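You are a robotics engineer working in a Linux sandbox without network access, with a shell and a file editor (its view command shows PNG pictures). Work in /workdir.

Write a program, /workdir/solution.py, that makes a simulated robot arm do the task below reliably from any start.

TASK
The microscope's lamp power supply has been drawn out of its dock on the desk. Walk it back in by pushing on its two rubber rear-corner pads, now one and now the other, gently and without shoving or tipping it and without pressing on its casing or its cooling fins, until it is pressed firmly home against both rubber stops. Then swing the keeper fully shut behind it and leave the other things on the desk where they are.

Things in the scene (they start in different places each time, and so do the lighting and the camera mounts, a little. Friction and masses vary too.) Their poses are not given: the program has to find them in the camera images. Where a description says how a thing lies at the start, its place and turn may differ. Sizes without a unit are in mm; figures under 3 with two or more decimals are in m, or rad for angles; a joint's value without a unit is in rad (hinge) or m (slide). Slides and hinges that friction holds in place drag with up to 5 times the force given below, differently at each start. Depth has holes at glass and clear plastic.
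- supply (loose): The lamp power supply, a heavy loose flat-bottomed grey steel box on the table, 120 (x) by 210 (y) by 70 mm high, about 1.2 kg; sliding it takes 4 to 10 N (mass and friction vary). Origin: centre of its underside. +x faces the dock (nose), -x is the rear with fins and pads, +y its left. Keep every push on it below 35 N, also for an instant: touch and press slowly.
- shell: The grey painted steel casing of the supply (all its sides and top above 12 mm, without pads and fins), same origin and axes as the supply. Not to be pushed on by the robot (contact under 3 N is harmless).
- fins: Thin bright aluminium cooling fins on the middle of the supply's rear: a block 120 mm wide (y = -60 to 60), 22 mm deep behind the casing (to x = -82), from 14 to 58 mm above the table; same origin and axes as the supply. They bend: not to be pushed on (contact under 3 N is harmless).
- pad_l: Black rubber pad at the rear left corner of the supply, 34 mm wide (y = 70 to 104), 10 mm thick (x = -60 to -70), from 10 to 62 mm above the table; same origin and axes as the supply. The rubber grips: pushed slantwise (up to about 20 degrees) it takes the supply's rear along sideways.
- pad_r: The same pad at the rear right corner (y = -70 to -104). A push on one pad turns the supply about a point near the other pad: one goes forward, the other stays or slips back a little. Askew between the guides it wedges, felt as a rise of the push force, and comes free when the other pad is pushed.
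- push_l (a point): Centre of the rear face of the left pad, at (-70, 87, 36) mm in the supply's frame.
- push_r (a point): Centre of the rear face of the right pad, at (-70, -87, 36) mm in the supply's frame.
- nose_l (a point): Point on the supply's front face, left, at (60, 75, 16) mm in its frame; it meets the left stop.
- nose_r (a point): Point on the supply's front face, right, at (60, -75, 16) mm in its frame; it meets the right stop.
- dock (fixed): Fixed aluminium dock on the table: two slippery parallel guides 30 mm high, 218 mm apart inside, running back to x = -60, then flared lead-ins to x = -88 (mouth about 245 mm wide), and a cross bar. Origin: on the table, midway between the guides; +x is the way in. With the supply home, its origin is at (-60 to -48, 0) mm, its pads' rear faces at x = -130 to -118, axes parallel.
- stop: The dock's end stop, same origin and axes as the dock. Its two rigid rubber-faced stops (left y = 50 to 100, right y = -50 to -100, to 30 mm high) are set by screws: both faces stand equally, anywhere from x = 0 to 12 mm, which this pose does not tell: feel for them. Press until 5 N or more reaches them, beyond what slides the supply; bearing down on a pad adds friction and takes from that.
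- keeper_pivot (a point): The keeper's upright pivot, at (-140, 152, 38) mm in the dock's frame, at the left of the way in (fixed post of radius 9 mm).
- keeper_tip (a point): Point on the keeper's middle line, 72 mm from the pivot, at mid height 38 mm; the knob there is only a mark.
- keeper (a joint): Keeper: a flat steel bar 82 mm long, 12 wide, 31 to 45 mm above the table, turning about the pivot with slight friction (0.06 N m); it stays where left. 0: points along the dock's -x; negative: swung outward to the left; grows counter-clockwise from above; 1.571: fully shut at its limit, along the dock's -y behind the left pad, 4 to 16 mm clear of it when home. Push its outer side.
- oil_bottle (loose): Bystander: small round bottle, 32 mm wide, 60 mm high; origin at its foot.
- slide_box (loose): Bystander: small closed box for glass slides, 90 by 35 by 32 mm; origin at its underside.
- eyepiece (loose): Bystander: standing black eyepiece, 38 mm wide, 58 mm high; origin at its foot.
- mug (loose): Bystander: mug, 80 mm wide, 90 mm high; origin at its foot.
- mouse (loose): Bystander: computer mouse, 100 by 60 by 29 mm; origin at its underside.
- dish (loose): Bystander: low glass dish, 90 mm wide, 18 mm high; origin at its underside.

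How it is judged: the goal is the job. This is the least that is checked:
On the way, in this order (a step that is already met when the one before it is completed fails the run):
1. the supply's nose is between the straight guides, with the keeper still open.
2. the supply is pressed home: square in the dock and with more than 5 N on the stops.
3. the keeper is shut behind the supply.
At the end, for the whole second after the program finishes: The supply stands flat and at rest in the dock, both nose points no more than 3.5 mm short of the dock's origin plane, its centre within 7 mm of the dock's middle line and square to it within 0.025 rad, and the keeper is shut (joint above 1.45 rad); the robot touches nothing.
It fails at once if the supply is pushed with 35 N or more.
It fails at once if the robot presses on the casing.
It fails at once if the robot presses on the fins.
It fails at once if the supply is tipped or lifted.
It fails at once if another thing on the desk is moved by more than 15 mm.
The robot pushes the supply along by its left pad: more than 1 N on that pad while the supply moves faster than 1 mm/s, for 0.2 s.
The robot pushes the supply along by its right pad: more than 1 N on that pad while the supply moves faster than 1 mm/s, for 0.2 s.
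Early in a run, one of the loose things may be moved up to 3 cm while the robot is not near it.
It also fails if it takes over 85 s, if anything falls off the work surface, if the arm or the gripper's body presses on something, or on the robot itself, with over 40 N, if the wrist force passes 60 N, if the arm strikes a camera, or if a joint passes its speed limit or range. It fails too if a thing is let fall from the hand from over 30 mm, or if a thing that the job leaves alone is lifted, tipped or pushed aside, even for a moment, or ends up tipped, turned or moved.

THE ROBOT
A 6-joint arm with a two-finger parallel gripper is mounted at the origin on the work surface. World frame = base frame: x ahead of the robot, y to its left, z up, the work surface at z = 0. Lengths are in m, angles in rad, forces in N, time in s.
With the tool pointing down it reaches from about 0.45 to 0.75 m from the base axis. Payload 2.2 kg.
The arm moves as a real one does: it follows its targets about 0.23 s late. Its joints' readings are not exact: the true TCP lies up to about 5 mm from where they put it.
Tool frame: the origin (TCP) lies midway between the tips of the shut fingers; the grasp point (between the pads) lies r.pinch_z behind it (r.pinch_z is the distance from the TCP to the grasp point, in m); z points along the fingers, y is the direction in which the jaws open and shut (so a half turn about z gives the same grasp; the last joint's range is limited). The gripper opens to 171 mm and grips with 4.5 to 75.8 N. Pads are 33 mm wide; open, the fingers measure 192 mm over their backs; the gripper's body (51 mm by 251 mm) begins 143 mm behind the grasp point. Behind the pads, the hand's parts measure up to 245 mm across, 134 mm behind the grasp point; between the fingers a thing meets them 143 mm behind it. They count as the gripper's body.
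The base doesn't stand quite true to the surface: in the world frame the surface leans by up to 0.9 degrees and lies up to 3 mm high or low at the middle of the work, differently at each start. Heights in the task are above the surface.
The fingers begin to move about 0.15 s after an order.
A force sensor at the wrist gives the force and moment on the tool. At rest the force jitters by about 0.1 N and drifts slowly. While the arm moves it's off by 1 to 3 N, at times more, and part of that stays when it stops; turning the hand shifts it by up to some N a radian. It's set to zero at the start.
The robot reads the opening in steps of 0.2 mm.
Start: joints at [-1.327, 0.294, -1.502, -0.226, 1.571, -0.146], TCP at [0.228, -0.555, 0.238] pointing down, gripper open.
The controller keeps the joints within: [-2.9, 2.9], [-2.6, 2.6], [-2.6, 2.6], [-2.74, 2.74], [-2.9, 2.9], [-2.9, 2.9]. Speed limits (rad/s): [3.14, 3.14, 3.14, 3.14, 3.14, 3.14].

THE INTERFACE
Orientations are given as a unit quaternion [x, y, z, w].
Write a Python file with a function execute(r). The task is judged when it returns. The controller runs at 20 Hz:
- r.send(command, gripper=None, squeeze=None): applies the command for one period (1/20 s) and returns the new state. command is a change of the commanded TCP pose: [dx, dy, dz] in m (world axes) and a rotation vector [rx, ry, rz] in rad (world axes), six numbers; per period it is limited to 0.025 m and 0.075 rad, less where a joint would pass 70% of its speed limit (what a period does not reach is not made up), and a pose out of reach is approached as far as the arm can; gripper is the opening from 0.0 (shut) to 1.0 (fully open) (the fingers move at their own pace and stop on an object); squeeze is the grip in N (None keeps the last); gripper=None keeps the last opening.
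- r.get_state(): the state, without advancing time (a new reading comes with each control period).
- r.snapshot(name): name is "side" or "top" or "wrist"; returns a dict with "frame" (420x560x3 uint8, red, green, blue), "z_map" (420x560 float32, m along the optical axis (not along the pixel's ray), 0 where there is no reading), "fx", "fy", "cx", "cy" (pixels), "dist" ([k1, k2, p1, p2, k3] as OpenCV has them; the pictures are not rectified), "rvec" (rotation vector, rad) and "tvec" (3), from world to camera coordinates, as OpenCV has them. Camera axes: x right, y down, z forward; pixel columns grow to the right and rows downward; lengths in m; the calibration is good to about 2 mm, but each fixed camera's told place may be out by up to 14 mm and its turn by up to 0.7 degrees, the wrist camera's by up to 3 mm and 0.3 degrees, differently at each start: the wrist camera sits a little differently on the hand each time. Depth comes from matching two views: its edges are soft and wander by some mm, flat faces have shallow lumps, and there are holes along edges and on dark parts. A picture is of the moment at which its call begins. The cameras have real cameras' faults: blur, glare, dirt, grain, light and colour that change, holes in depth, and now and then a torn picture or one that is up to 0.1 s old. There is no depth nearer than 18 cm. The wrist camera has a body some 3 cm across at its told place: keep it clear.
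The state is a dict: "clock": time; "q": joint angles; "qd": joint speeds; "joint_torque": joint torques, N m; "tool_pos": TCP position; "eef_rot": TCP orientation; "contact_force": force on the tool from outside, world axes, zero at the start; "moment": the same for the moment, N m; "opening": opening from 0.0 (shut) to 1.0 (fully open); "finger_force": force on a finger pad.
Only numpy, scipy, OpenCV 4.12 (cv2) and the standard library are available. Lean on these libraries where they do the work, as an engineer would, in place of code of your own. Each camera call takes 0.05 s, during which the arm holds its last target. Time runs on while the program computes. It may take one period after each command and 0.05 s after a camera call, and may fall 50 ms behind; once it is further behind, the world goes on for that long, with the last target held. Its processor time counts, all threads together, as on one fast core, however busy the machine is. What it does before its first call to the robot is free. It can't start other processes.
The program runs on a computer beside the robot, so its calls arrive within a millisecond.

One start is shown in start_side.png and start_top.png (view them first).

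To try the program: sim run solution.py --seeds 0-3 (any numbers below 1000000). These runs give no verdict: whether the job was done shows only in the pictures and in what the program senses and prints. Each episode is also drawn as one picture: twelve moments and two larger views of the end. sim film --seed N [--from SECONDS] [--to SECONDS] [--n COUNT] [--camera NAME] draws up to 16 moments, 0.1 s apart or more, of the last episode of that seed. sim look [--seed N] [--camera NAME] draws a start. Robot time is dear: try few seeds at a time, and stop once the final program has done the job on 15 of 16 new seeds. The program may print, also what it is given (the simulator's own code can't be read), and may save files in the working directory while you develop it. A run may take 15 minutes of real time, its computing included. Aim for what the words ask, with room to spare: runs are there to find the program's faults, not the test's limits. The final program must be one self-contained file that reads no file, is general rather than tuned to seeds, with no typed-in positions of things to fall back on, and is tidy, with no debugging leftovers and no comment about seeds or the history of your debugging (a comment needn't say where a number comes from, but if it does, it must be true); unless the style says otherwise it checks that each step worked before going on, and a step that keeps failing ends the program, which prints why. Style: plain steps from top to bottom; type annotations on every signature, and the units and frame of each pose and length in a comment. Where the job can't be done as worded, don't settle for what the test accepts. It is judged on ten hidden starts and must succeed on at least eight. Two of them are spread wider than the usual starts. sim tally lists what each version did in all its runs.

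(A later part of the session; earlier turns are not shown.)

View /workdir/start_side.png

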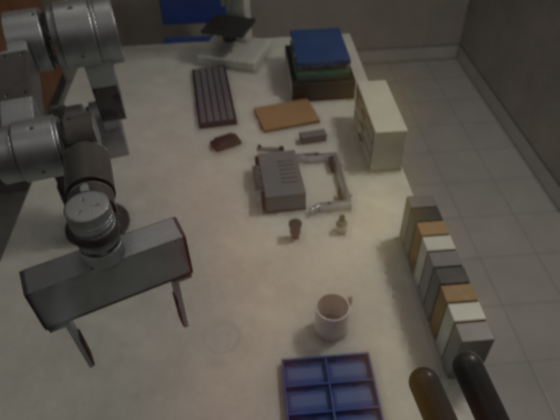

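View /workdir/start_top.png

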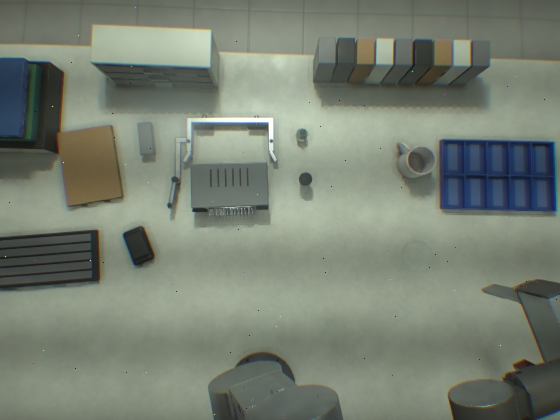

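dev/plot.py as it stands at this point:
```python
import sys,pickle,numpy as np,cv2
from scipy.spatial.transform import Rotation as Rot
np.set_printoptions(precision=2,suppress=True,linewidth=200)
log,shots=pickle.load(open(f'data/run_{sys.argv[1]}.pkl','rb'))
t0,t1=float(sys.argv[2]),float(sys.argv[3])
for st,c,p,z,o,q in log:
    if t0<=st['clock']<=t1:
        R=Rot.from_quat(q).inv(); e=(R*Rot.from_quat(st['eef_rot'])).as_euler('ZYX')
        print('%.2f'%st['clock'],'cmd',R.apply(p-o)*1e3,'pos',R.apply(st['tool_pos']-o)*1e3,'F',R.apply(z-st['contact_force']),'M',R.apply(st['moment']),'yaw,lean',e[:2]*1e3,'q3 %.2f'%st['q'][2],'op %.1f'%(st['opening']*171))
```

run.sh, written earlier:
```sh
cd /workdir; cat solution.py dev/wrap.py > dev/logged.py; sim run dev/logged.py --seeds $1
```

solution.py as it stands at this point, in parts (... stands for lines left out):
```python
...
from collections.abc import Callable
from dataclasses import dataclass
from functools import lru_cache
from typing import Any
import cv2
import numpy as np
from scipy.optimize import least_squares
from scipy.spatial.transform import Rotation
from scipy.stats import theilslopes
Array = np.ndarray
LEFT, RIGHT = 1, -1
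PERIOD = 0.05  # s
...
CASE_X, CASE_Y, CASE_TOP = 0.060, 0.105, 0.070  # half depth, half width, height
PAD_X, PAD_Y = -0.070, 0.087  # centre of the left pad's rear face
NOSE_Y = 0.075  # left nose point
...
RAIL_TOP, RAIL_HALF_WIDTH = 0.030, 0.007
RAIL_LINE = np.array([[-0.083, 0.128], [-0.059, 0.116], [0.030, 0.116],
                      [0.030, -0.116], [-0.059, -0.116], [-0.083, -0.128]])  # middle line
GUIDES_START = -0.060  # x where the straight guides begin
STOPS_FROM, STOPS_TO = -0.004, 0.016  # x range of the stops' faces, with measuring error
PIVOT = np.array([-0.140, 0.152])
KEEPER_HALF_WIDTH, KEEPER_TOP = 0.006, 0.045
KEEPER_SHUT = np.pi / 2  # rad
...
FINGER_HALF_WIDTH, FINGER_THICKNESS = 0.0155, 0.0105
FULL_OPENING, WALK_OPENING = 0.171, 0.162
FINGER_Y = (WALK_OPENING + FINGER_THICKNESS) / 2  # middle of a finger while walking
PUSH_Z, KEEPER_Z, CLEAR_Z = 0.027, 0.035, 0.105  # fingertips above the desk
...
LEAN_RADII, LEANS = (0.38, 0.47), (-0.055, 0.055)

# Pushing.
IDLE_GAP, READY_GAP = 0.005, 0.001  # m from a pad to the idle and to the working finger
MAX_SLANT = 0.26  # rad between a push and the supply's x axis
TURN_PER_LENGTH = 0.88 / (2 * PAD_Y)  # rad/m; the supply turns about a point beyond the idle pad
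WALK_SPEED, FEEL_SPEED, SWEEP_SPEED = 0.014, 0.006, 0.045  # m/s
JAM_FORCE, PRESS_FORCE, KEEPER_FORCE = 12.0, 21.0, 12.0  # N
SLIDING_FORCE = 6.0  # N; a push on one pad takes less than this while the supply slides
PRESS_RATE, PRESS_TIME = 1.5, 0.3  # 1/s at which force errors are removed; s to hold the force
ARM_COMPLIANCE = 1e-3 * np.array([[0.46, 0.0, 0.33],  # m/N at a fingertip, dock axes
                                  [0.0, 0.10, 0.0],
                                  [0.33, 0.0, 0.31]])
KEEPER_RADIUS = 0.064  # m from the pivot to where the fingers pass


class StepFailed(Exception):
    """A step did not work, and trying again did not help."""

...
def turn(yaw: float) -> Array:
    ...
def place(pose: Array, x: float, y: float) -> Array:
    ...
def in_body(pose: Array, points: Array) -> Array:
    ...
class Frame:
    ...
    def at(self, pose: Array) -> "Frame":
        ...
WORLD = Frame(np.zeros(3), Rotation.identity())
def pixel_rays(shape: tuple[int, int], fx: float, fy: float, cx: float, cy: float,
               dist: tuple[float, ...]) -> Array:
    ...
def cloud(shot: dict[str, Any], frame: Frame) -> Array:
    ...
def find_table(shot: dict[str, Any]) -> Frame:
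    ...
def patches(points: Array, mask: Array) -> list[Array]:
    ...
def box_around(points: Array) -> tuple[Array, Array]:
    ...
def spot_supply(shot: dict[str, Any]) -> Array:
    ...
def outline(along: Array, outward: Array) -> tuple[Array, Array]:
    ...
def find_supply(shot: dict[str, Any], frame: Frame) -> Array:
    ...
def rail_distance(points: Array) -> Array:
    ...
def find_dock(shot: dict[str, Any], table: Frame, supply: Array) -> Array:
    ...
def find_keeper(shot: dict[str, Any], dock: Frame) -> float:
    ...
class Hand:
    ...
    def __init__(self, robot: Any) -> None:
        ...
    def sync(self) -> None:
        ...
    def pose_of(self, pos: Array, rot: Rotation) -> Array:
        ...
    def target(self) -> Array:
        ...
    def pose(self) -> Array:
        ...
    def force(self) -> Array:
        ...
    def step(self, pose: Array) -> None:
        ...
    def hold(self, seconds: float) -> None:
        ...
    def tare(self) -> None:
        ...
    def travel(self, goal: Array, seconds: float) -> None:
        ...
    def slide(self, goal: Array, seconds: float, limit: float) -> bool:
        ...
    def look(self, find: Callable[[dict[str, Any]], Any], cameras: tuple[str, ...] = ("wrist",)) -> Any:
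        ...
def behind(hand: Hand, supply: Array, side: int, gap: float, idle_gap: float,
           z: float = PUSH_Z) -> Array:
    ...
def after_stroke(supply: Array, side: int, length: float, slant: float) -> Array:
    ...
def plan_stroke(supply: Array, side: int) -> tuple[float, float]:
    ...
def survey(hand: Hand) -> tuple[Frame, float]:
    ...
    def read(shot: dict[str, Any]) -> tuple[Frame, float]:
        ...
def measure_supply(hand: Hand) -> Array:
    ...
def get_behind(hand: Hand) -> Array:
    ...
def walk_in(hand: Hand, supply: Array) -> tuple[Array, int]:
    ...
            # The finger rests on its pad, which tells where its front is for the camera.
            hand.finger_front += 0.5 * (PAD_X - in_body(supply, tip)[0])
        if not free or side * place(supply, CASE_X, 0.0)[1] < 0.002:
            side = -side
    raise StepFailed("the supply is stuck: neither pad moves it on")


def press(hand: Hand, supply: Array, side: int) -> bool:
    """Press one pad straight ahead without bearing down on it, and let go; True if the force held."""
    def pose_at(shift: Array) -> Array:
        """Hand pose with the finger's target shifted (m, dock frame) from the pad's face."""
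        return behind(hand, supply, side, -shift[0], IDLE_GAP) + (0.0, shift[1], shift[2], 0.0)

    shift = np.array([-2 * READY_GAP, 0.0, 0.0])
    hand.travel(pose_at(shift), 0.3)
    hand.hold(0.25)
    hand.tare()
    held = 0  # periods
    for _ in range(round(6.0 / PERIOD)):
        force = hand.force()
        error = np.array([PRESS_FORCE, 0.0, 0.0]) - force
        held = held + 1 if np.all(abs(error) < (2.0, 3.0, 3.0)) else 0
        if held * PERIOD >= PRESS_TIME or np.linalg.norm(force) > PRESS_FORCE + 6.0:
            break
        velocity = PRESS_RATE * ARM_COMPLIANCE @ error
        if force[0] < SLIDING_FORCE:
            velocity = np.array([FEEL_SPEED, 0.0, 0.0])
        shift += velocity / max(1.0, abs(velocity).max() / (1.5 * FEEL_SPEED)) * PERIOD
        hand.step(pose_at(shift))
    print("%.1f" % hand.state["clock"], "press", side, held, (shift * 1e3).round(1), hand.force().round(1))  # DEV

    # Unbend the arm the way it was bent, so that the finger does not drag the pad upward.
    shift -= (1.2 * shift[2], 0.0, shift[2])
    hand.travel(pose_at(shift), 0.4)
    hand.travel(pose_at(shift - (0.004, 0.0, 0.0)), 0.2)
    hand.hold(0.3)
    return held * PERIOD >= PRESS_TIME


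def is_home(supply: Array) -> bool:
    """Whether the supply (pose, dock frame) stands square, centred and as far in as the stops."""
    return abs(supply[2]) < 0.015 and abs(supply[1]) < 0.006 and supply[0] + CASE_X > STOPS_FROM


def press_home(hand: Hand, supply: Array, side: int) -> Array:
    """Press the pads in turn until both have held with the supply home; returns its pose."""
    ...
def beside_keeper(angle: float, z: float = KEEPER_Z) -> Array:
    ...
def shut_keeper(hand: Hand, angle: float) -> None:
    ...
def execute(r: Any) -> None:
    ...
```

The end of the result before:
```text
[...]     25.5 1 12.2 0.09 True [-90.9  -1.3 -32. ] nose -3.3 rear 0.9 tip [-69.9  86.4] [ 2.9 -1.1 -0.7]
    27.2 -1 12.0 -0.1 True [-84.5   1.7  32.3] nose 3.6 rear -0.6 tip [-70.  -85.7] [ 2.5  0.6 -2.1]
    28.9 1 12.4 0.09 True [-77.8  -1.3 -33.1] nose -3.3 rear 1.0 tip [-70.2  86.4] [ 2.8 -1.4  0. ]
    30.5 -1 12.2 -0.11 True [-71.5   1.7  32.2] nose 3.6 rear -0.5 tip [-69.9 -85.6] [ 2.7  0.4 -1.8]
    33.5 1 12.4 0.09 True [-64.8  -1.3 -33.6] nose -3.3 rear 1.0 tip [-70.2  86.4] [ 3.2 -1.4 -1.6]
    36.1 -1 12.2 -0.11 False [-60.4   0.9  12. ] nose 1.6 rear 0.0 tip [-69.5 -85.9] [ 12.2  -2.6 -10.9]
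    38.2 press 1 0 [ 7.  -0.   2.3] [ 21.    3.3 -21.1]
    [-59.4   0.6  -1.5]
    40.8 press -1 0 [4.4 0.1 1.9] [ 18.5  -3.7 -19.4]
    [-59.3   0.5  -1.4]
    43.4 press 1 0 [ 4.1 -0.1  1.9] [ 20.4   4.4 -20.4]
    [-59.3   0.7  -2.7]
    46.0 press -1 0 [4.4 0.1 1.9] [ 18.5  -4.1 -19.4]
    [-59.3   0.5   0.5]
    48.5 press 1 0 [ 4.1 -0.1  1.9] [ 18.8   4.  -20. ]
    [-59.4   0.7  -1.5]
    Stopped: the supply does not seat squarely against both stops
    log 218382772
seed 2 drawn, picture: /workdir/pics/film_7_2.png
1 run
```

```bash
cd /workdir; python3 dev/plot.py 218382772 39.3 41.9; python3 dev/plot.py 218382772 35.4 36.2
```

```text
39.33 cmd [-147.38    0.26   27.  ] pos [-147.06   -0.06   26.87] F [0.04 0.4  0.19] M [-0.01  0.1  -0.01] yaw,lean [-18.01 -54.8 ] q3 -2.19 op 162.0
39.38 cmd [-147.42    0.48   27.  ] pos [-147.07    0.04   26.93] F [ 0.1   0.12 -0.3 ] M [ 0.01  0.1  -0.02] yaw,lean [-15.6  -54.92] q3 -2.19 op 162.0
39.43 cmd [-147.45    0.65   27.  ] pos [-147.11    0.15   26.95] F [-0.3  -0.54  0.04] M [-0.01  0.1  -0.01] yaw,lean [-11.68 -54.94] q3 -2.19 op 162.0
39.48 cmd [-147.46    0.72   27.  ] pos [-147.15    0.27   26.97] F [ 0.09  0.17 -0.18] M [ 0.    0.08 -0.01] yaw,lean [ -6.6  -54.97] q3 -2.19 op 162.0
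39.53 cmd [-147.46    0.72   27.  ] pos [-147.19    0.4    26.98] F [-0.06 -0.4   0.18] M [-0.01  0.1   0.01] yaw,lean [ -1.07 -54.99] q3 -2.19 op 162.0
39.58 cmd [-147.46    0.72   27.  ] pos [-147.21    0.51   27.  ] F [0.31 0.29 0.  ] M [ 0.01  0.1  -0.01] yaw,lean [  3.86 -55.01] q3 -2.19 op 162.0
39.63 cmd [-147.46    0.72   27.  ] pos [-147.23    0.59   27.01] F [-0.14  0.06  0.24] M [-0.01  0.1  -0.01] yaw,lean [  7.66 -55.04] q3 -2.19 op 162.0
39.68 cmd [-147.46    0.72   27.  ] pos [-147.24    0.65   27.02] F [0.15 0.2  0.22] M [-0.01  0.09 -0.  ] yaw,lean [ 10.39 -55.06] q3 -2.19 op 162.0
39.73 cmd [-147.46    0.72   27.  ] pos [-147.25    0.69   27.02] F [ 0.27  0.21 -0.3 ] M [ 0.01  0.11 -0.02] yaw,lean [ 12.27 -55.08] q3 -2.19 op 162.0
39.78 cmd [-147.46    0.72   27.  ] pos [-147.25    0.72   27.02] F [-0.02  0.06  0.01] M [-0.    0.09 -0.01] yaw,lean [ 13.54 -55.08] q3 -2.19 op 162.0
39.83 cmd [-147.46    0.72   27.  ] pos [-147.26    0.75   27.03] F [ 0.06 -0.07  0.14] M [-0.02  0.1  -0.01] yaw,lean [ 14.38 -55.09] q3 -2.19 op 162.0
39.88 cmd [-147.46    0.72   27.  ] pos [-147.27    0.76   27.02] F [-0.04 -0.14  0.1 ] M [-0.    0.1  -0.01] yaw,lean [ 14.94 -55.09] q3 -2.19 op 162.0
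39.93 cmd [-147.31    0.72   27.  ] pos [-147.27    0.77   27.03] F [0.18 0.1  0.05] M [ 0.    0.09 -0.01] yaw,lean [ 15.28 -55.09] q3 -2.19 op 162.0
39.98 cmd [-147.16    0.72   27.  ] pos [-147.27    0.78   27.02] F [-0.1   0.27  0.07] M [-0.01  0.09 -0.  ] yaw,lean [ 15.61 -55.09] q3 -2.19 op 162.0
40.03 cmd [-147.01    0.72   27.  ] pos [-147.27    0.85   27.03] F [0.29 0.3  0.09] M [-0.    0.11  0.  ] yaw,lean [ 16.3 -55.1] q3 -2.19 op 162.0
40.08 cmd [-146.86    0.72   27.  ] pos [-147.27    0.91   27.03] F [ 0.5   0.15 -0.12] M [ 0.    0.1  -0.01] yaw,lean [ 17.26 -55.12] q3 -2.19 op 162.0
40.13 cmd [-146.71    0.72   27.  ] pos [-147.28    0.95   27.02] F [0.03 0.29 0.09] M [-0.01  0.1  -0.01] yaw,lean [ 18.47 -55.1 ] q3 -2.19 op 162.0
40.18 cmd [-146.56    0.72   27.  ] pos [-147.28    1.     27.02] F [0.34 0.78 0.08] M [ 0.01  0.11 -0.02] yaw,lean [ 19.87 -55.11] q3 -2.19 op 162.0
40.23 cmd [-146.41    0.72   27.  ] pos [-147.22    1.03   27.05] F [0.3  0.18 0.01] M [ 0.01  0.12 -0.01] yaw,lean [ 21.4  -55.19] q3 -2.19 op 162.0
40.28 cmd [-146.26    0.72   27.  ] pos [-146.87    1.04   27.26] F [0.09 0.04 0.36] M [0.   0.11 0.  ] yaw,lean [ 23.   -55.76] q3 -2.19 op 162.0
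40.33 cmd [-146.11    0.72   27.  ] pos [-146.43    1.03   27.54] F [ 0.01  0.2  -0.  ] M [ 0.    0.09 -0.01] yaw,lean [ 24.66 -56.41] q3 -2.19 op 162.0
40.38 cmd [-145.96    0.72   27.  ] pos [-146.18    1.04   27.64] F [ 0.45 -0.01 -0.21] M [-0.    0.25 -0.07] yaw,lean [ 26.14 -56.53] q3 -2.18 op 162.0
40.43 cmd [-145.81    0.72   27.  ] pos [-146.22    0.97   27.47] F [ 1.63 -0.51 -1.71] M [-0.08  0.48 -0.13] yaw,lean [ 27.51 -55.96] q3 -2.18 op 162.0
40.48 cmd [-145.66    0.72   27.  ] pos [-146.11    0.87   27.42] F [ 3.16  0.17 -2.76] M [-0.17  0.73 -0.23] yaw,lean [ 28.94 -55.8 ] q3 -2.18 op 162.0
40.53 cmd [-145.51    0.72   27.  ] pos [-146.1     0.81   27.32] F [ 5.17 -0.56 -5.04] M [-0.23  1.33 -0.41] yaw,lean [ 29.87 -55.46] q3 -2.18 op 162.0
40.58 cmd [-145.36    0.72   27.  ] pos [-146.1     0.77   27.24] F [ 7.81 -0.95 -7.94] M [-0.29  2.   -0.61] yaw,lean [ 30.9  -55.13] q3 -2.18 op 162.0
40.63 cmd [-145.13    0.72   27.35] pos [-146.09    0.73   27.19] F [  9.99  -1.62 -10.27] M [-0.32  2.57 -0.81] yaw,lean [ 31.59 -54.86] q3 -2.18 op 162.0
40.68 cmd [-144.91    0.73   27.72] pos [-146.11    0.69   27.15] F [ 12.06  -2.5  -12.57] M [-0.38  3.09 -0.96] yaw,lean [ 32.56 -54.56] q3 -2.18 op 162.0
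40.73 cmd [-144.68    0.74   28.09] pos [-146.17    0.64   27.11] F [ 13.9   -2.94 -14.53] M [-0.41  3.57 -1.11] yaw,lean [ 33.65 -54.11] q3 -2.18 op 162.0
40.78 cmd [-144.46    0.76   28.47] pos [-146.23    0.59   27.07] F [ 15.83  -3.47 -16.83] M [-0.49  4.09 -1.3 ] yaw,lean [ 34.93 -53.55] q3 -2.18 op 162.0
40.83 cmd [-144.23    0.78   28.86] pos [-146.29    0.52   27.02] F [ 18.47  -3.73 -19.39] M [-0.57  4.66 -1.45] yaw,lean [ 36.23 -52.89] q3 -2.18 op 162.0
40.88 cmd [-144.28    0.78   28.78] pos [-146.4     0.46   27.  ] F [ 19.83  -3.94 -20.43] M [-0.63  5.06 -1.59] yaw,lean [ 37.84 -52.1 ] q3 -2.18 op 162.0
40.93 cmd [-144.41    0.78   28.57] pos [-146.55    0.43   27.01] F [ 20.74  -4.15 -20.32] M [-0.65  5.28 -1.67] yaw,lean [ 39.73 -51.2 ] q3 -2.18 op 162.0
40.98 cmd [-144.59    0.78   28.27] pos [-146.68    0.4    27.04] F [ 21.    -3.81 -20.04] M [-0.65  5.35 -1.69] yaw,lean [ 41.27 -50.47] q3 -2.18 op 162.0
41.03 cmd [-144.79    0.78   27.93] pos [-146.75    0.39   27.05] F [ 21.35  -3.48 -19.56] M [-0.66  5.39 -1.7 ] yaw,lean [ 42.07 -50.09] q3 -2.18 op 162.0
41.08 cmd [-145.      0.78   27.59] pos [-146.76    0.39   27.05] F [ 21.02  -3.63 -19.76] M [-0.68  5.39 -1.7 ] yaw,lean [ 42.2  -50.05] q3 -2.18 op 162.0
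41.13 cmd [-145.18    0.78   27.29] pos [-146.77    0.38   27.04] F [ 21.23  -3.8  -19.85] M [-0.66  5.38 -1.68] yaw,lean [ 42.19 -50.04] q3 -2.18 op 162.0
41.18 cmd [-145.3     0.78   27.08] pos [-146.71    0.4    27.07] F [ 20.29  -3.53 -18.49] M [-0.66  5.15 -1.61] yaw,lean [ 41.49 -50.16] q3 -2.18 op 162.0
41.23 cmd [-145.35    0.78   27.  ] pos [-146.61    0.43   27.09] F [ 19.72  -2.96 -17.8 ] M [-0.58  5.02 -1.57] yaw,lean [ 40.19 -50.54] q3 -2.18 op 162.0
41.28 cmd [-145.66    0.78   27.  ] pos [-146.47    0.47   27.09] F [ 19.57  -3.19 -17.69] M [-0.56  5.03 -1.58] yaw,lean [ 38.61 -51.1 ] q3 -2.18 op 162.0
41.33 cmd [-146.35    0.78   27.  ] pos [-146.36    0.48   27.08] F [ 19.21  -3.66 -17.77] M [-0.55  4.92 -1.54] yaw,lean [ 37.28 -51.68] q3 -2.18 op 162.0
41.38 cmd [-147.04    0.78   27.  ] pos [-146.26    0.52   27.09] F [ 17.55  -3.13 -16.42] M [-0.57  4.44 -1.39] yaw,lean [ 35.96 -52.29] q3 -2.18 op 162.0
41.43 cmd [-147.35    0.78   27.  ] pos [-146.17    0.57   27.15] F [ 13.2   -1.98 -13.02] M [-0.52  3.47 -1.1 ] yaw,lean [ 34.08 -53.04] q3 -2.18 op 162.0
41.48 cmd [-147.35    0.78   27.  ] pos [-146.07    0.65   27.23] F [ 8.54 -1.05 -8.43] M [-0.44  2.25 -0.71] yaw,lean [ 31.65 -53.95] q3 -2.18 op 162.0
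41.53 cmd [-147.35    0.78   27.  ] pos [-146.02    0.73   27.27] F [ 3.7   0.46 -4.21] M [-0.36  1.05 -0.34] yaw,lean [ 29.13 -54.74] q3 -2.18 op 162.0
41.58 cmd [-147.35    0.78   27.  ] pos [-146.14    0.99   27.14] F [-0.05  0.57 -0.05] M [-0.06  0.14 -0.03] yaw,lean [ 27.21 -54.94] q3 -2.18 op 162.0
41.63 cmd [-147.35    0.78   27.  ] pos [-146.38    1.33   27.04] F [-0.16  0.19  0.29] M [ 0.03  0.11 -0.01] yaw,lean [ 24.58 -54.95] q3 -2.18 op 162.0
41.68 cmd [-147.35    0.78   27.  ] pos [-146.58    1.32   26.96] F [ 0.13 -0.15 -0.3 ] M [-0.    0.08 -0.02] yaw,lean [ 22.37 -54.95] q3 -2.18 op 162.0
41.73 cmd [-147.35    0.78   27.  ] pos [-146.87    1.31   26.78] F [ 0.35 -0.27 -0.13] M [-0.02  0.1  -0.01] yaw,lean [ 20.85 -54.6 ] q3 -2.19 op 162.0
41.83 cmd [-147.35    0.77   27.  ] pos [-147.18    1.36   26.61] F [0.05 0.4  0.13] M [-0.   0.1 -0. ] yaw,lean [ 19.17 -54.3 ] q3 -2.19 op 162.0
41.88 cmd [-147.33    0.74   27.  ] pos [-147.24    1.38   26.63] F [0.4  0.52 0.4 ] M [-0.01  0.11 -0.03] yaw,lean [ 18.59 -54.33] q3 -2.19 op 162.0
35.43 cmd [-147.1    -0.35   26.64] pos [-147.57    0.26   26.8 ] F [ 2.54  0.31 -0.4 ] M [-0.31  0.6  -0.2 ] yaw,lean [ 31.56 -55.32] q3 -2.19 op 162.0
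35.48 cmd [-146.94   -0.41   26.63] pos [-147.4     0.2    26.79] F [ 2.24  0.64 -0.61] M [-0.32  0.61 -0.2 ] yaw,lean [ 33.06 -55.34] q3 -2.19 op 162.0
35.53 cmd [-146.78   -0.47   26.62] pos [-147.23    0.13   26.79] F [ 2.72  0.07 -0.8 ] M [-0.31  0.6  -0.22] yaw,lean [ 34.55 -55.35] q3 -2.19 op 162.0
35.58 cmd [-146.62   -0.53   26.61] pos [-147.07    0.06   26.78] F [ 2.5   0.35 -0.76] M [-0.33  0.6  -0.19] yaw,lean [ 36.05 -55.37] q3 -2.19 op 162.0
35.63 cmd [-146.46   -0.59   26.6 ] pos [-146.94   -0.     26.75] F [ 3.32  0.09 -1.64] M [-0.31  0.86 -0.29] yaw,lean [ 37.18 -55.28] q3 -2.19 op 162.0
35.68 cmd [-146.3    -0.65   26.59] pos [-146.93   -0.06   26.67] F [ 4.78 -0.48 -3.69] M [-0.34  1.29 -0.41] yaw,lean [ 38.08 -54.99] q3 -2.19 op 162.0
35.73 cmd [-146.14   -0.72   26.58] pos [-146.93   -0.12   26.62] F [ 7.08 -0.68 -5.35] M [-0.36  1.82 -0.57] yaw,lean [ 39.01 -54.72] q3 -2.19 op 162.0
35.78 cmd [-145.97   -0.78   26.57] pos [-146.91   -0.17   26.57] F [ 8.91 -1.61 -7.85] M [-0.36  2.31 -0.71] yaw,lean [ 39.75 -54.5 ] q3 -2.19 op 162.0
35.83 cmd [-145.81   -0.84   26.56] pos [-146.91   -0.22   26.53] F [11.15 -2.2  -9.98] M [-0.38  2.83 -0.87] yaw,lean [ 40.45 -54.25] q3 -2.19 op 162.0
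35.88 cmd [-146.91   -0.22   26.53] pos [-146.91   -0.26   26.48] F [ 12.92  -2.61 -11.83] M [-0.37  3.36 -1.03] yaw,lean [ 41.17 -53.99] q3 -2.19 op 162.0
35.93 cmd [-146.91   -0.22   26.53] pos [-146.9    -0.29   26.46] F [ 14.53  -3.01 -13.25] M [-0.41  3.7  -1.14] yaw,lean [ 41.58 -53.82] q3 -2.18 op 162.0
35.98 cmd [-146.91   -0.22   26.53] pos [-146.91   -0.29   26.46] F [ 14.5   -2.82 -12.84] M [-0.41  3.65 -1.13] yaw,lean [ 41.63 -53.82] q3 -2.18 op 162.0
36.03 cmd [-146.91   -0.22   26.53] pos [-146.85   -0.27   26.48] F [ 13.22  -2.78 -12.41] M [-0.39  3.4  -1.06] yaw,lean [ 40.84 -53.93] q3 -2.18 op 162.0
36.08 cmd [-146.91   -0.22   26.53] pos [-146.8    -0.25   26.51] F [ 12.8   -2.64 -11.29] M [-0.34  3.2  -0.99] yaw,lean [ 40.09 -54.04] q3 -2.18 op 162.0
36.13 cmd [-146.91   -0.22   26.53] pos [-146.77   -0.24   26.52] F [ 12.15  -2.57 -10.91] M [-0.36  3.03 -0.92] yaw,lean [ 39.53 -54.1 ] q3 -2.18 op 162.0
```

```bash
cd /workdir; python3 - <<'E'
s=open('solution.py').read()
i=s.index('def press(');j=s.index('def is_home')
s=s[:i]+'''def press(hand: Hand, supply: Array, side: int) -> bool:
    """Push one pad up to the stop, press it there and let go; True if the force was held."""
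    depth = 0.012  # m that the pad may yet have to go
    hand.travel(behind(hand, supply, side, 2 * READY_GAP, IDLE_GAP), 0.3)
    hand.hold(0.25)
    hand.tare()
    if hand.slide(behind(hand, supply, side, -depth, IDLE_GAP), depth / FEEL_SPEED, JAM_FORCE):
        hand.hold(0.3)
        return False
    hand.hold(0.2)

    # The wrist yields, so a plain push bears down about as hard as it goes forward.
    # Steer all three force components instead, until the push is level.
    start, shift = hand.target(), np.zeros(3)  # shift: m, of the working finger's target
    held = 0.0  # s
    for _ in range(round(5.0 / PERIOD)):
        error = np.array([PRESS_FORCE, 0.0, 0.0]) - hand.force()
        held = held + PERIOD if np.all(abs(error) < (2.0, 3.0, 2.5)) else 0.0
        if held > PRESS_TIME or np.linalg.norm(hand.force()) > PRESS_FORCE + 6.0:
            break
        velocity = PRESS_RATE * ARM_COMPLIANCE @ error
        shift += velocity / max(1.0, abs(velocity).max() / (1.5 * FEEL_SPEED)) * PERIOD
        twist = 0.2 * shift[0]  # m of the shift that is made by turning, to keep the idle finger clear
        hand.step(start + (shift[0] - twist, shift[1], shift[2], -side * twist / FINGER_Y))
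    print("%.1f" % hand.state["clock"], "press", side, held, (shift * 1e3).round(1), hand.force().round(1))  # DEV

    # Unbend the arm the way it was bent, so that the finger does not drag the pad upward.
    hand.travel(start, 0.5)
    hand.travel(start - (0.003, 0.0, 0.0, 0.0), 0.2)
    hand.hold(0.3)
    return held > PRESS_TIME


'''+s[j:]
s=s.replace('''SLIDING_FORCE = 6.0  # N; a push on one pad takes less than this while the supply slides
''','')
s=s.replace('''[[0.46, 0.0, 0.33],''','''[[0.42, 0.0, 0.32],''').replace('[0.33, 0.0, 0.31]','[0.32, 0.0, 0.33]')
open('solution.py','w').write(s)
E
bash dev/run.sh 3
```

```text
seed 3: ran (63.48 s, 0.12 s of it while the program computed)
  peaks (forces smoothed over 0.04 s; joint_speed as a share of its limit): {'wrist_N': 21.76, 'joint_speed': 0.28}
  printed:
    [ 0.66536395  0.01739854 -0.0026717 ] [ 0.00368716 -0.00873416  0.02995709] -0.39171674984745025
    [-0.16968645 -0.00104669 -0.09737777]
    9.9 -1 18.0 -0.23 True [-160.5    1.9   19.3] nose 3.1 rear 0.6 tip [-71.7 -85.7] [ 1.6  0.1 -0.8]
    11.7 1 13.9 0.06 True [-152.6   -2.9  -55. ] nose -6.2 rear 1.0 tip [-70.5  86.8] [ 1.7 -1.1 -1.9]
    13.8 -1 18.0 -0.08 True [-143.     1.9   44.7] nose 4.6 rear -1.2 tip [-70.2 -85.7] [ 2.   1.  -1.6]
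    15.9 1 17.5 0.1 True [-133.9   -2.4  -51.3] nose -5.5 rear 1.2 tip [-70.   86.3] [ 1.5 -0.8 -1.4]
    17.9 -1 17.4 -0.1 True [-124.8    1.8   45.6] nose 4.5 rear -1.4 tip [-70.1 -85.4] [ 1.7  0.3 -1.6]
    19.8 1 15.0 0.11 True [-117.1   -1.5  -33.8] nose -3.6 rear 0.8 tip [-69.7  86.1] [ 1.7 -0.7 -1.7]
    21.5 -1 12.5 -0.1 True [-110.4    1.6   34.5] nose 3.7 rear -0.8 tip [-70.1 -85.4] [ 1.9  0.4 -1.8]
    23.2 1 12.7 0.1 True [-103.7   -1.7  -34.8] nose -3.8 rear 0.7 tip [-69.9  86.1] [ 1.9 -0.8 -1.2]
    24.9 -1 12.9 -0.09 True [-96.7   1.9  37.7] nose 4.2 rear -0.7 tip [-70.3 -85.8] [ 1.7  0.3 -0.4]
    26.6 1 13.6 0.09 True [-89.5  -1.7 -36.3] nose -3.8 rear 0.9 tip [-70.   86.3] [ 1.8 -1.  -0.3]
    28.4 -1 13.1 -0.1 True [-82.7   1.7  36.4] nose 3.9 rear -0.8 tip [-69.8 -85.6] [ 1.8  0.5 -0.4]
    30.1 1 13.1 0.1 True [-75.5  -1.6 -33.9] nose -3.6 rear 0.8 tip [-70.   86.2] [ 1.7 -1.  -1.7]
    31.8 -1 12.6 -0.1 True [-68.8   1.9  36.8] nose 4.1 rear -0.7 tip [-70.1 -85.7] [ 1.7  0.6 -0. ]
    35.0 1 13.4 0.09 True [-61.8  -1.5 -35.5] nose -3.7 rear 0.9 tip [-69.9  86.1] [ 1.7 -1.3 -1.9]
    38.0 -1 12.8 -0.1 True [-55.    1.7  35.1] nose 3.8 rear -0.7 tip [-70.  -85.6] [ 4.3 -0.1 -3.7]
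    40.4 1 12.9 0.09 False [-51.1  -0.2  -3.6] nose -0.5 rear 0.0 tip [-69.8  86.4] [ 10.7   1.1 -10.2]
    44.2 press -1 0.35 [10.4  0.3  8.4] [19.8 -0.3  0.6]
    [-51.4  -0.1  -0.4]
    49.0 press 1 0.35 [10.6 -0.2  8.6] [19.8  0.3  0.2]
    [-51.3  -0.2  -3.5]
    59.2 keeper 1.5895172609922052 [ 14.8  -2.6 -12.2]
    (1.5924920324596585, array([-0.05129345, -0.00034534, -0.00640386]))
    log 218490191
seed 3 drawn, picture: /workdir/pics/film_8_3.png
1 run
```

```bash
cd /workdir; python3 dev/plot.py 218490191 41 45.3 | awk 'NR%2==0' | cut -c1-140; python3 dev/plot.py 218490191 53.5 60.6 | awk 'NR%2==0'| cut -c1-110
```

View /workdir/pics/film_8_3.png

```text
41.08 cmd [-141.2     0.09   27.  ] pos [-140.68    0.36   27.14] F [ 0.46 -0.27 -0.19] M [ 0.02  0.15 -0.  ] yaw,lean [ 12.17 -55.5 ] q3 -2
41.17 cmd [-141.03    0.08   27.  ] pos [-140.76    0.36   27.15] F [-0.24  0.13  0.23] M [0.01 0.15 0.  ] yaw,lean [ 13.39 -55.5 ] q3 -2.20
41.27 cmd [-140.68    0.08   27.  ] pos [-140.77    0.37   27.16] F [-0.1   0.11 -0.  ] M [0.01 0.14 0.  ] yaw,lean [ 14.49 -55.54] q3 -2.20
41.38 cmd [-140.33    0.08   27.  ] pos [-140.77    0.41   27.15] F [-0.35  0.14  0.01] M [0.01 0.14 0.01] yaw,lean [ 16.91 -55.55] q3 -2.20
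41.48 cmd [-139.98    0.08   27.  ] pos [-140.66    0.45   27.2 ] F [0.06 0.34 0.37] M [ 0.01  0.16 -0.01] yaw,lean [ 20.22 -55.71] q3 -2.20
41.58 cmd [-139.63    0.08   27.  ] pos [-140.31    0.37   27.33] F [ 0.98 -0.56 -0.58] M [ 0.03  0.49 -0.1 ] yaw,lean [ 23.32 -55.67] q3 -2
41.67 cmd [-139.28    0.08   27.  ] pos [-140.26    0.22   27.18] F [ 5.02 -1.31 -3.27] M [ 0.02  1.51 -0.41] yaw,lean [ 25.99 -54.83] q3 -2
41.77 cmd [-138.93    0.08   27.  ] pos [-140.26    0.07   27.03] F [10.39 -2.66 -8.77] M [ 0.03  2.85 -0.82] yaw,lean [ 27.95 -54.08] q3 -2
41.88 cmd [-140.26    0.07   27.03] pos [-140.31   -0.1    26.94] F [ 13.97  -3.44 -12.41] M [-0.05  3.74 -1.1 ] yaw,lean [ 29.7  -53.41] q3
41.98 cmd [-140.26    0.07   27.03] pos [-140.25   -0.08   26.96] F [ 12.62  -3.38 -11.41] M [-0.04  3.44 -1.01] yaw,lean [ 28.82 -53.54] q3
42.08 cmd [-139.9     0.08   27.43] pos [-140.21   -0.05   27.  ] F [ 10.34  -2.49 -10.02] M [-0.09  2.79 -0.82] yaw,lean [ 27.71 -53.77] q3
42.17 cmd [-139.18    0.11   28.22] pos [-140.19   -0.03   27.01] F [ 9.54 -2.43 -9.06] M [-0.09  2.58 -0.76] yaw,lean [ 27.16 -53.9 ] q3 -2
42.27 cmd [-138.46    0.14   28.99] pos [-140.27   -0.02   27.07] F [ 8.39 -1.77 -6.9 ] M [-0.14  2.18 -0.64] yaw,lean [ 27.51 -53.57] q3 -2
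42.38 cmd [-137.74    0.16   29.74] pos [-140.36   -0.02   27.16] F [ 8.21 -1.39 -5.76] M [-0.11  2.23 -0.66] yaw,lean [ 28.44 -52.06] q3 -2
42.48 cmd [-137.02    0.18   30.48] pos [-140.44   -0.03   27.26] F [ 8.88 -1.04 -4.56] M [-0.03  2.51 -0.72] yaw,lean [ 29.49 -50.21] q3 -2
42.58 cmd [-136.3     0.19   31.22] pos [-140.53   -0.05   27.35] F [ 9.81 -1.23 -3.36] M [ 0.01  2.79 -0.81] yaw,lean [ 30.66 -48.25] q3 -2
42.67 cmd [-135.63    0.21   31.9 ] pos [-140.62   -0.06   27.44] F [10.78 -1.11 -3.24] M [ 0.07  3.14 -0.91] yaw,lean [ 31.83 -46.25] q3 -2
42.77 cmd [-135.02    0.22   32.53] pos [-140.71   -0.09   27.52] F [11.73 -1.05 -1.99] M [ 0.13  3.46 -0.99] yaw,lean [ 32.98 -44.28] q3 -2
42.88 cmd [-134.49    0.24   33.06] pos [-140.79   -0.1    27.59] F [12.68 -1.11 -1.2 ] M [ 0.16  3.78 -1.08] yaw,lean [ 34.1  -42.41] q3 -2
42.98 cmd [-134.03    0.26   33.51] pos [-140.87   -0.12   27.65] F [13.79 -1.22 -0.62] M [ 0.19  4.07 -1.17] yaw,lean [ 35.12 -40.7 ] q3 -2
43.08 cmd [-133.66    0.27   33.87] pos [-140.94   -0.14   27.7 ] F [14.91 -0.93 -0.21] M [ 0.18  4.32 -1.24] yaw,lean [ 36.07 -39.17] q3 -2
43.17 cmd [-133.34    0.28   34.17] pos [-141.01   -0.15   27.74] F [15.41 -0.45 -0.04] M [ 0.16  4.55 -1.33] yaw,lean [ 36.88 -37.84] q3 -2
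43.27 cmd [-133.06    0.29   34.44] pos [-141.06   -0.16   27.77] F [15.8  -0.49 -0.04] M [ 0.17  4.77 -1.39] yaw,lean [ 37.55 -36.72] q3 -2
43.38 cmd [-132.82    0.3    34.66] pos [-141.11   -0.17   27.8 ] F [16.79 -0.42  0.53] M [ 0.14  4.94 -1.44] yaw,lean [ 38.11 -35.78] q3 -2
43.48 cmd [-132.64    0.3    34.83] pos [-141.14   -0.18   27.82] F [17.36 -0.46  0.51] M [ 0.16  5.11 -1.49] yaw,lean [ 38.58 -34.96] q3 -2
43.58 cmd [-132.48    0.31   34.98] pos [-141.18   -0.19   27.83] F [17.81 -0.35  0.6 ] M [ 0.16  5.25 -1.54] yaw,lean [ 38.98 -34.27] q3 -2
43.67 cmd [-132.34    0.32   35.1 ] pos [-141.19   -0.19   27.84] F [18.16 -0.51  0.98] M [ 0.15  5.38 -1.58] yaw,lean [ 39.29 -33.73] q3 -2
43.77 cmd [-132.24    0.33   35.19] pos [-141.21   -0.2    27.86] F [18.65 -0.3   0.71] M [ 0.14  5.49 -1.6 ] yaw,lean [ 39.55 -33.27] q3 -2
43.88 cmd [-132.15    0.33   35.26] pos [-141.22   -0.21   27.86] F [19.04 -0.17  0.64] M [ 0.15  5.57 -1.64] yaw,lean [ 39.74 -32.89] q3 -2
43.98 cmd [-132.08    0.33   35.32] pos [-141.24   -0.21   27.87] F [19.31 -0.13  0.5 ] M [ 0.14  5.65 -1.67] yaw,lean [ 39.93 -32.57] q3 -2
44.08 cmd [-132.01    0.33   35.37] pos [-141.24   -0.21   27.87] F [19.64 -0.12  0.72] M [ 0.14  5.72 -1.68] yaw,lean [ 40.04 -32.33] q3 -2
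44.17 cmd [-131.97    0.34   35.4 ] pos [-141.25   -0.21   27.88] F [19.75 -0.29  0.63] M [ 0.12  5.78 -1.7 ] yaw,lean [ 40.15 -32.13] q3 -2
44.27 cmd [-132.84    0.31   34.53] pos [-141.26   -0.21   27.88] F [19.72 -0.42  0.53] M [ 0.14  5.83 -1.72] yaw,lean [ 40.19 -31.98] q3 -2
44.38 cmd [-134.89    0.24   32.46] pos [-141.26   -0.22   27.87] F [19.96 -0.07  0.66] M [ 0.13  5.85 -1.72] yaw,lean [ 40.19 -31.99] q3 -2
44.48 cmd [-137.34    0.16   29.98] pos [-141.18   -0.16   27.9 ] F [17.01  0.43  3.04] M [ 0.13  5.11 -1.51] yaw,lean [ 39.03 -34.21] q3 -2
44.58 cmd [-139.4     0.09   27.9 ] pos [-140.99   -0.11   27.71] F [13.98  0.37  1.5 ] M [-0.03  4.16 -1.23] yaw,lean [ 36.49 -38.99] q3 -2
44.67 cmd [-140.26    0.07   27.03] pos [-140.71   -0.05   27.49] F [11.03 -0.35 -1.31] M [-0.06  3.28 -0.95] yaw,lean [ 33.02 -44.75] q3 -2
44.77 cmd [-141.76    0.07   27.03] pos [-140.5    -0.03   27.31] F [ 8.49 -1.04 -3.66] M [-0.05  2.51 -0.73] yaw,lean [ 30.15 -49.52] q3 -2
44.88 cmd [-143.26    0.07   27.03] pos [-140.57    0.01   27.29] F [ 4.22 -0.16 -1.39] M [-0.07  1.4  -0.4 ] yaw,lean [ 29.59 -52.56] q3 -2
44.98 cmd [-143.26    0.07   27.03] pos [-140.92    0.15   27.41] F [0.38 0.51 0.43] M [-0.07  0.22 -0.02] yaw,lean [ 30.36 -55.2 ] q3 -2.20
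45.08 cmd [-143.26    0.07   27.03] pos [-141.74    0.5    27.26] F [-0.11  0.06 -0.05] M [ 0.02  0.16 -0.  ] yaw,lean [ 29.94 -55.79] q3 -2
45.17 cmd [-143.26    0.07   27.03] pos [-142.36    0.55   27.17] F [-0.18  0.12  0.24] M [0.02 0.14 0.01] yaw,lean [ 29.42 -55.61] q3 -2.20
53.58 cmd [-181.26  206.15   60.  ] pos [-181.36  205.86   61.81] F [-0.36  0.32  0.59] M [ 0.    0.14 -0.01] 
53.67 cmd [-181.26  206.15   60.  ] pos [-180.56  206.29   61.41] F [-0.11  0.11  0.14] M [0.01 0.13 0.02] yaw
53.77 cmd [-181.26  206.15   60.  ] pos [-180.36  206.48   61.24] F [-0.32  0.21 -0.05] M [ 0.    0.13 -0.02] 
53.88 cmd [-181.26  206.15   56.88] pos [-180.47  206.51   60.91] F [0.44 0.12 0.2 ] M [-0.    0.14 -0.  ] yaw
53.98 cmd [-181.26  206.15   53.75] pos [-180.21  206.63   60.08] F [-0.03  0.14 -0.28] M [ 0.01  0.12 -0.01] 
54.08 cmd [-181.26  206.15   50.63] pos [-180.55  206.54   57.41] F [-0.   -0.14  0.17] M [0.01 0.13 0.01] yaw
54.17 cmd [-181.26  206.15   47.5 ] pos [-180.89  206.45   54.19] F [ 0.37 -0.13 -0.42] M [ 0.    0.13 -0.01] 
54.27 cmd [-181.26  206.15   44.38] pos [-180.91  206.44   51.12] F [0.13 0.05 0.02] M [0.01 0.14 0.  ] yaw,le
54.38 cmd [-181.26  206.15   41.25] pos [-180.89  206.44   48.07] F [-0.72 -0.19 -0.19] M [0.   0.13 0.01] yaw
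54.48 cmd [-181.26  206.15   38.13] pos [-180.86  206.44   45.01] F [ 0.18 -0.31 -0.16] M [ 0.01  0.12 -0.01] 
54.58 cmd [-181.26  206.15   35.  ] pos [-180.84  206.45   41.93] F [0.02 0.17 0.12] M [ 0.01  0.14 -0.01] yaw
54.67 cmd [-181.26  206.15   35.  ] pos [-180.85  206.44   38.83] F [-0.12 -0.42 -0.27] M [0.01 0.13 0.01] yaw
54.77 cmd [-181.26  206.15   35.  ] pos [-181.25  206.33   36.29] F [-0.06 -0.82  0.44] M [ 0.02  0.15 -0.  ] 
54.88 cmd [-185.23  202.63   35.  ] pos [-181.01  206.38   35.66] F [ 0.2  -0.41  0.11] M [ 0.02  0.1  -0.01] 
54.98 cmd [-188.94  198.75   35.  ] pos [-182.12  205.84   35.35] F [-0.79 -0.98 -0.42] M [0.08 0.07 0.01] yaw
55.08 cmd [-192.36  194.52   35.  ] pos [-185.56  202.92   34.55] F [ 0.04 -0.31  0.53] M [ 0.03  0.13 -0.  ] 
55.17 cmd [-195.45  189.97   35.  ] pos [-188.39  199.39   34.96] F [-0.27 -0.56  0.29] M [0.   0.13 0.01] yaw
55.27 cmd [-198.17  185.13   35.  ] pos [-190.95  196.06   35.64] F [-2.49 -2.07  1.3 ] M [ 0.49 -0.44  0.02] 
55.38 cmd [-200.49  180.04   35.  ] pos [-193.68  191.32   35.83] F [-2.37 -1.94  0.  ] M [ 0.41 -0.5   0.02] 
55.48 cmd [-202.39  174.73   35.  ] pos [-196.36  186.41   35.85] F [-1.59 -1.56  0.16] M [ 0.44 -0.5   0.02] 
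55.58 cmd [-203.84  169.23   35.  ] pos [-198.92  181.38   35.68] F [-1.75 -2.37  0.13] M [ 0.5  -0.45  0.01] 
55.67 cmd [-204.94  165.49   35.  ] pos [-201.08  176.09   35.48] F [-2.35 -1.8  -0.23] M [ 0.53 -0.41  0.01] 
55.77 cmd [-205.86  161.9    35.  ] pos [-202.8   171.14   35.32] F [-1.14 -1.98 -0.05] M [ 0.53 -0.39  0.02] 
55.88 cmd [-206.59  158.18   35.  ] pos [-204.07  167.05   35.27] F [-2.82 -2.45  0.82] M [ 0.66 -0.59  0.09] 
55.98 cmd [-207.1   154.34   35.  ] pos [-204.98  163.8    35.4 ] F [-2.97 -3.46  0.45] M [ 0.93 -0.6   0.14] 
56.08 cmd [-207.37  150.39   35.  ] pos [-205.72  159.9    35.41] F [-2.54 -3.68  0.24] M [ 1.01 -0.57  0.13] 
56.17 cmd [-207.38  146.34   35.  ] pos [-206.35  155.87   35.35] F [-2.15 -4.4  -0.49] M [ 1.03 -0.5   0.14] 
56.27 cmd [-207.13  142.2    35.  ] pos [-206.81  151.75   35.21] F [-1.74 -4.45 -0.2 ] M [ 1.04 -0.43  0.13] 
56.38 cmd [-206.58  138.     35.  ] pos [-207.    147.64   35.09] F [-1.12 -3.7  -0.54] M [ 1.08 -0.34  0.13] 
56.48 cmd [-205.72  133.76   35.  ] pos [-206.89  143.45   34.99] F [-1.17 -3.7   0.15] M [ 1.08 -0.26  0.14] 
56.58 cmd [-204.54  129.51   35.  ] pos [-206.45  139.21   34.93] F [-0.2  -4.8  -0.48] M [ 1.08 -0.16  0.13] 
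56.67 cmd [-203.02  125.26   35.  ] pos [-205.68  134.93   34.89] F [-0.07 -4.1  -0.03] M [ 1.09 -0.06  0.12] 
56.77 cmd [-201.16  121.05   35.  ] pos [-204.57  130.65   34.87] F [-1.12 -3.45  0.15] M [1.07 0.02 0.12] yaw
56.88 cmd [-198.94  116.92   35.  ] pos [-203.43  126.31   34.82] F [ 0.47 -3.44 -0.11] M [1.04 0.11 0.11] yaw
56.98 cmd [-196.37  112.89   35.  ] pos [-201.63  122.09   35.07] F [ 0.81 -3.57  1.15] M [1.   0.28 0.12] yaw
57.08 cmd [-193.44  109.     35.  ] pos [-199.05  117.99   35.3 ] F [ 0.85 -3.52  0.47] M [0.99 0.31 0.13] yaw
57.17 cmd [-190.17  105.3    35.  ] pos [-196.32  113.92   35.31] F [ 1.57 -3.46 -0.13] M [0.95 0.35 0.11] yaw
57.27 cmd [-186.55  101.8    35.  ] pos [-193.52  109.97   35.16] F [ 1.57 -3.52  0.39] M [0.9  0.44 0.09] yaw
57.38 cmd [-182.6    98.55   35.  ] pos [-190.41  106.22   35.01] F [ 2.18 -3.1   0.68] M [0.86 0.49 0.09] yaw
57.48 cmd [-178.53   95.71   35.  ] pos [-186.93  102.7    34.92] F [ 1.57 -2.95  0.42] M [0.83 0.54 0.08] yaw
57.58 cmd [-175.21   93.72   35.  ] pos [-183.1    99.45   34.88] F [ 2.15 -3.28  0.56] M [0.76 0.58 0.07] yaw
57.67 cmd [-172.66   92.37   35.  ] pos [-179.32   96.67   34.89] F [ 1.39 -1.77  0.9 ] M [0.71 0.61 0.06] yaw
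57.77 cmd [-170.71   91.43   35.  ] pos [-176.04   94.57   34.91] F [ 1.81 -2.49 -0.14] M [0.68 0.63 0.07] yaw
57.88 cmd [-169.24   90.77   35.  ] pos [-173.39   93.08   34.93] F [ 1.96 -2.31  0.51] M [0.65 0.64 0.06] yaw
57.98 cmd [-168.14   90.31   35.  ] pos [-171.3    92.04   34.95] F [ 1.7  -2.46  0.86] M [0.63 0.66 0.07] yaw
58.08 cmd [-167.31   89.98   35.  ] pos [-169.67   91.29   34.99] F [ 2.22 -2.13  0.86] M [0.61 0.68 0.04] yaw
58.17 cmd [-166.64   89.72   35.  ] pos [-168.42   90.77   35.02] F [ 2.36 -2.48  0.28] M [0.61 0.68 0.06] yaw
58.27 cmd [-165.97   89.47   35.  ] pos [-167.46   90.4    35.04] F [ 2.38 -2.28  0.45] M [0.61 0.69 0.06] yaw
58.38 cmd [-165.29   89.22   35.  ] pos [-166.64   90.1    35.08] F [ 2.34 -2.07  0.42] M [0.58 0.7  0.05] yaw
58.48 cmd [-164.61   88.98   35.  ] pos [-165.89   89.84   35.09] F [ 2.18 -2.4   0.33] M [0.59 0.7  0.05] yaw
58.58 cmd [-163.93   88.75   35.  ] pos [-165.17   89.59   35.11] F [ 2.07 -1.87  0.35] M [0.58 0.71 0.07] yaw
58.67 cmd [-163.24   88.53   35.  ] pos [-164.45   89.35   35.12] F [ 1.97 -2.27  0.48] M [0.59 0.71 0.05] yaw
58.77 cmd [-162.55   88.31   35.  ] pos [-163.75   89.12   35.13] F [ 2.07 -2.35  0.67] M [0.61 0.72 0.06] yaw
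58.88 cmd [-161.85   88.1    35.  ] pos [-163.05   88.9    35.13] F [ 2.81 -2.12  0.55] M [0.59 0.73 0.05] yaw
58.98 cmd [-161.25   87.9    35.  ] pos [-162.36   88.69   35.14] F [ 2.6  -2.4   0.19] M [0.62 0.75 0.06] yaw
59.08 cmd [-160.75   87.7    35.  ] pos [-162.16   88.69   34.95] F [ 9.12 -2.58 -6.95] M [0.67 2.46 0.06] yaw
59.17 cmd [-162.09   88.68   34.9 ] pos [-162.03   88.67   34.84] F [ 14.78  -2.59 -12.21] M [0.71 3.86 0.06] 
59.27 cmd [-162.09   88.68   34.9 ] pos [-161.98   88.67   34.81] F [ 16.4   -2.87 -13.81] M [0.69 4.3  0.09] 
59.38 cmd [-162.09   88.68   34.9 ] pos [-161.98   88.67   34.81] F [ 15.82  -2.44 -13.64] M [0.67 4.22 0.08] 
59.48 cmd [-163.36   89.15   34.91] pos [-162.01   88.67   34.81] F [ 14.31  -2.41 -12.78] M [0.6  3.79 0.07] 
59.58 cmd [-166.39   90.28   34.93] pos [-162.06   88.67   34.86] F [ 11.    -2.1  -10.17] M [0.51 2.86 0.06] 
59.67 cmd [-170.     91.62   34.96] pos [-162.53   88.36   35.11] F [-0.15 -0.16 -0.22] M [-0.03  0.1  -0.  ] 
59.77 cmd [-173.03   92.75   34.99] pos [-164.99   89.11   35.25] F [-0.19  0.01 -0.  ] M [0.01 0.13 0.01] yaw
59.88 cmd [-174.3    93.22   35.  ] pos [-168.71   90.64   35.07] F [ 0.38 -0.78  0.45] M [0.02 0.16 0.01] yaw
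59.98 cmd [-174.3    93.22   38.88] pos [-171.42   92.1    35.19] F [ 0.23 -0.72  0.39] M [ 0.03  0.16 -0.01] 
60.08 cmd [-174.3    93.22   48.88] pos [-173.05   92.8    36.  ] F [ 0.45 -0.26  0.83] M [0.02 0.17 0.  ] yaw
60.17 cmd [-174.3    93.22   62.55] pos [-174.13   93.08   40.1 ] F [-0.12 -0.47  0.56] M [0.02 0.15 0.  ] yaw
60.27 cmd [-174.3    93.22   77.45] pos [-175.09   93.25   48.61] F [ 1.28 -1.59  2.35] M [0.02 0.15 0.01] yaw
60.38 cmd [-174.3    93.22   91.12] pos [-174.69   93.3    61.1 ] F [-0.91 -0.56  1.4 ] M [0.01 0.14 0.02] yaw
60.48 cmd [-174.3    93.22  101.12] pos [-174.09   93.38   75.13] F [ 0.61 -1.23  0.89] M [0.01 0.14 0.  ] yaw
60.58 cmd [-174.3    93.22  105.  ] pos [-173.61   93.45   88.31] F [ 0.7  -0.41 -1.15] M [ 0.02  0.14 -0.  ]
```

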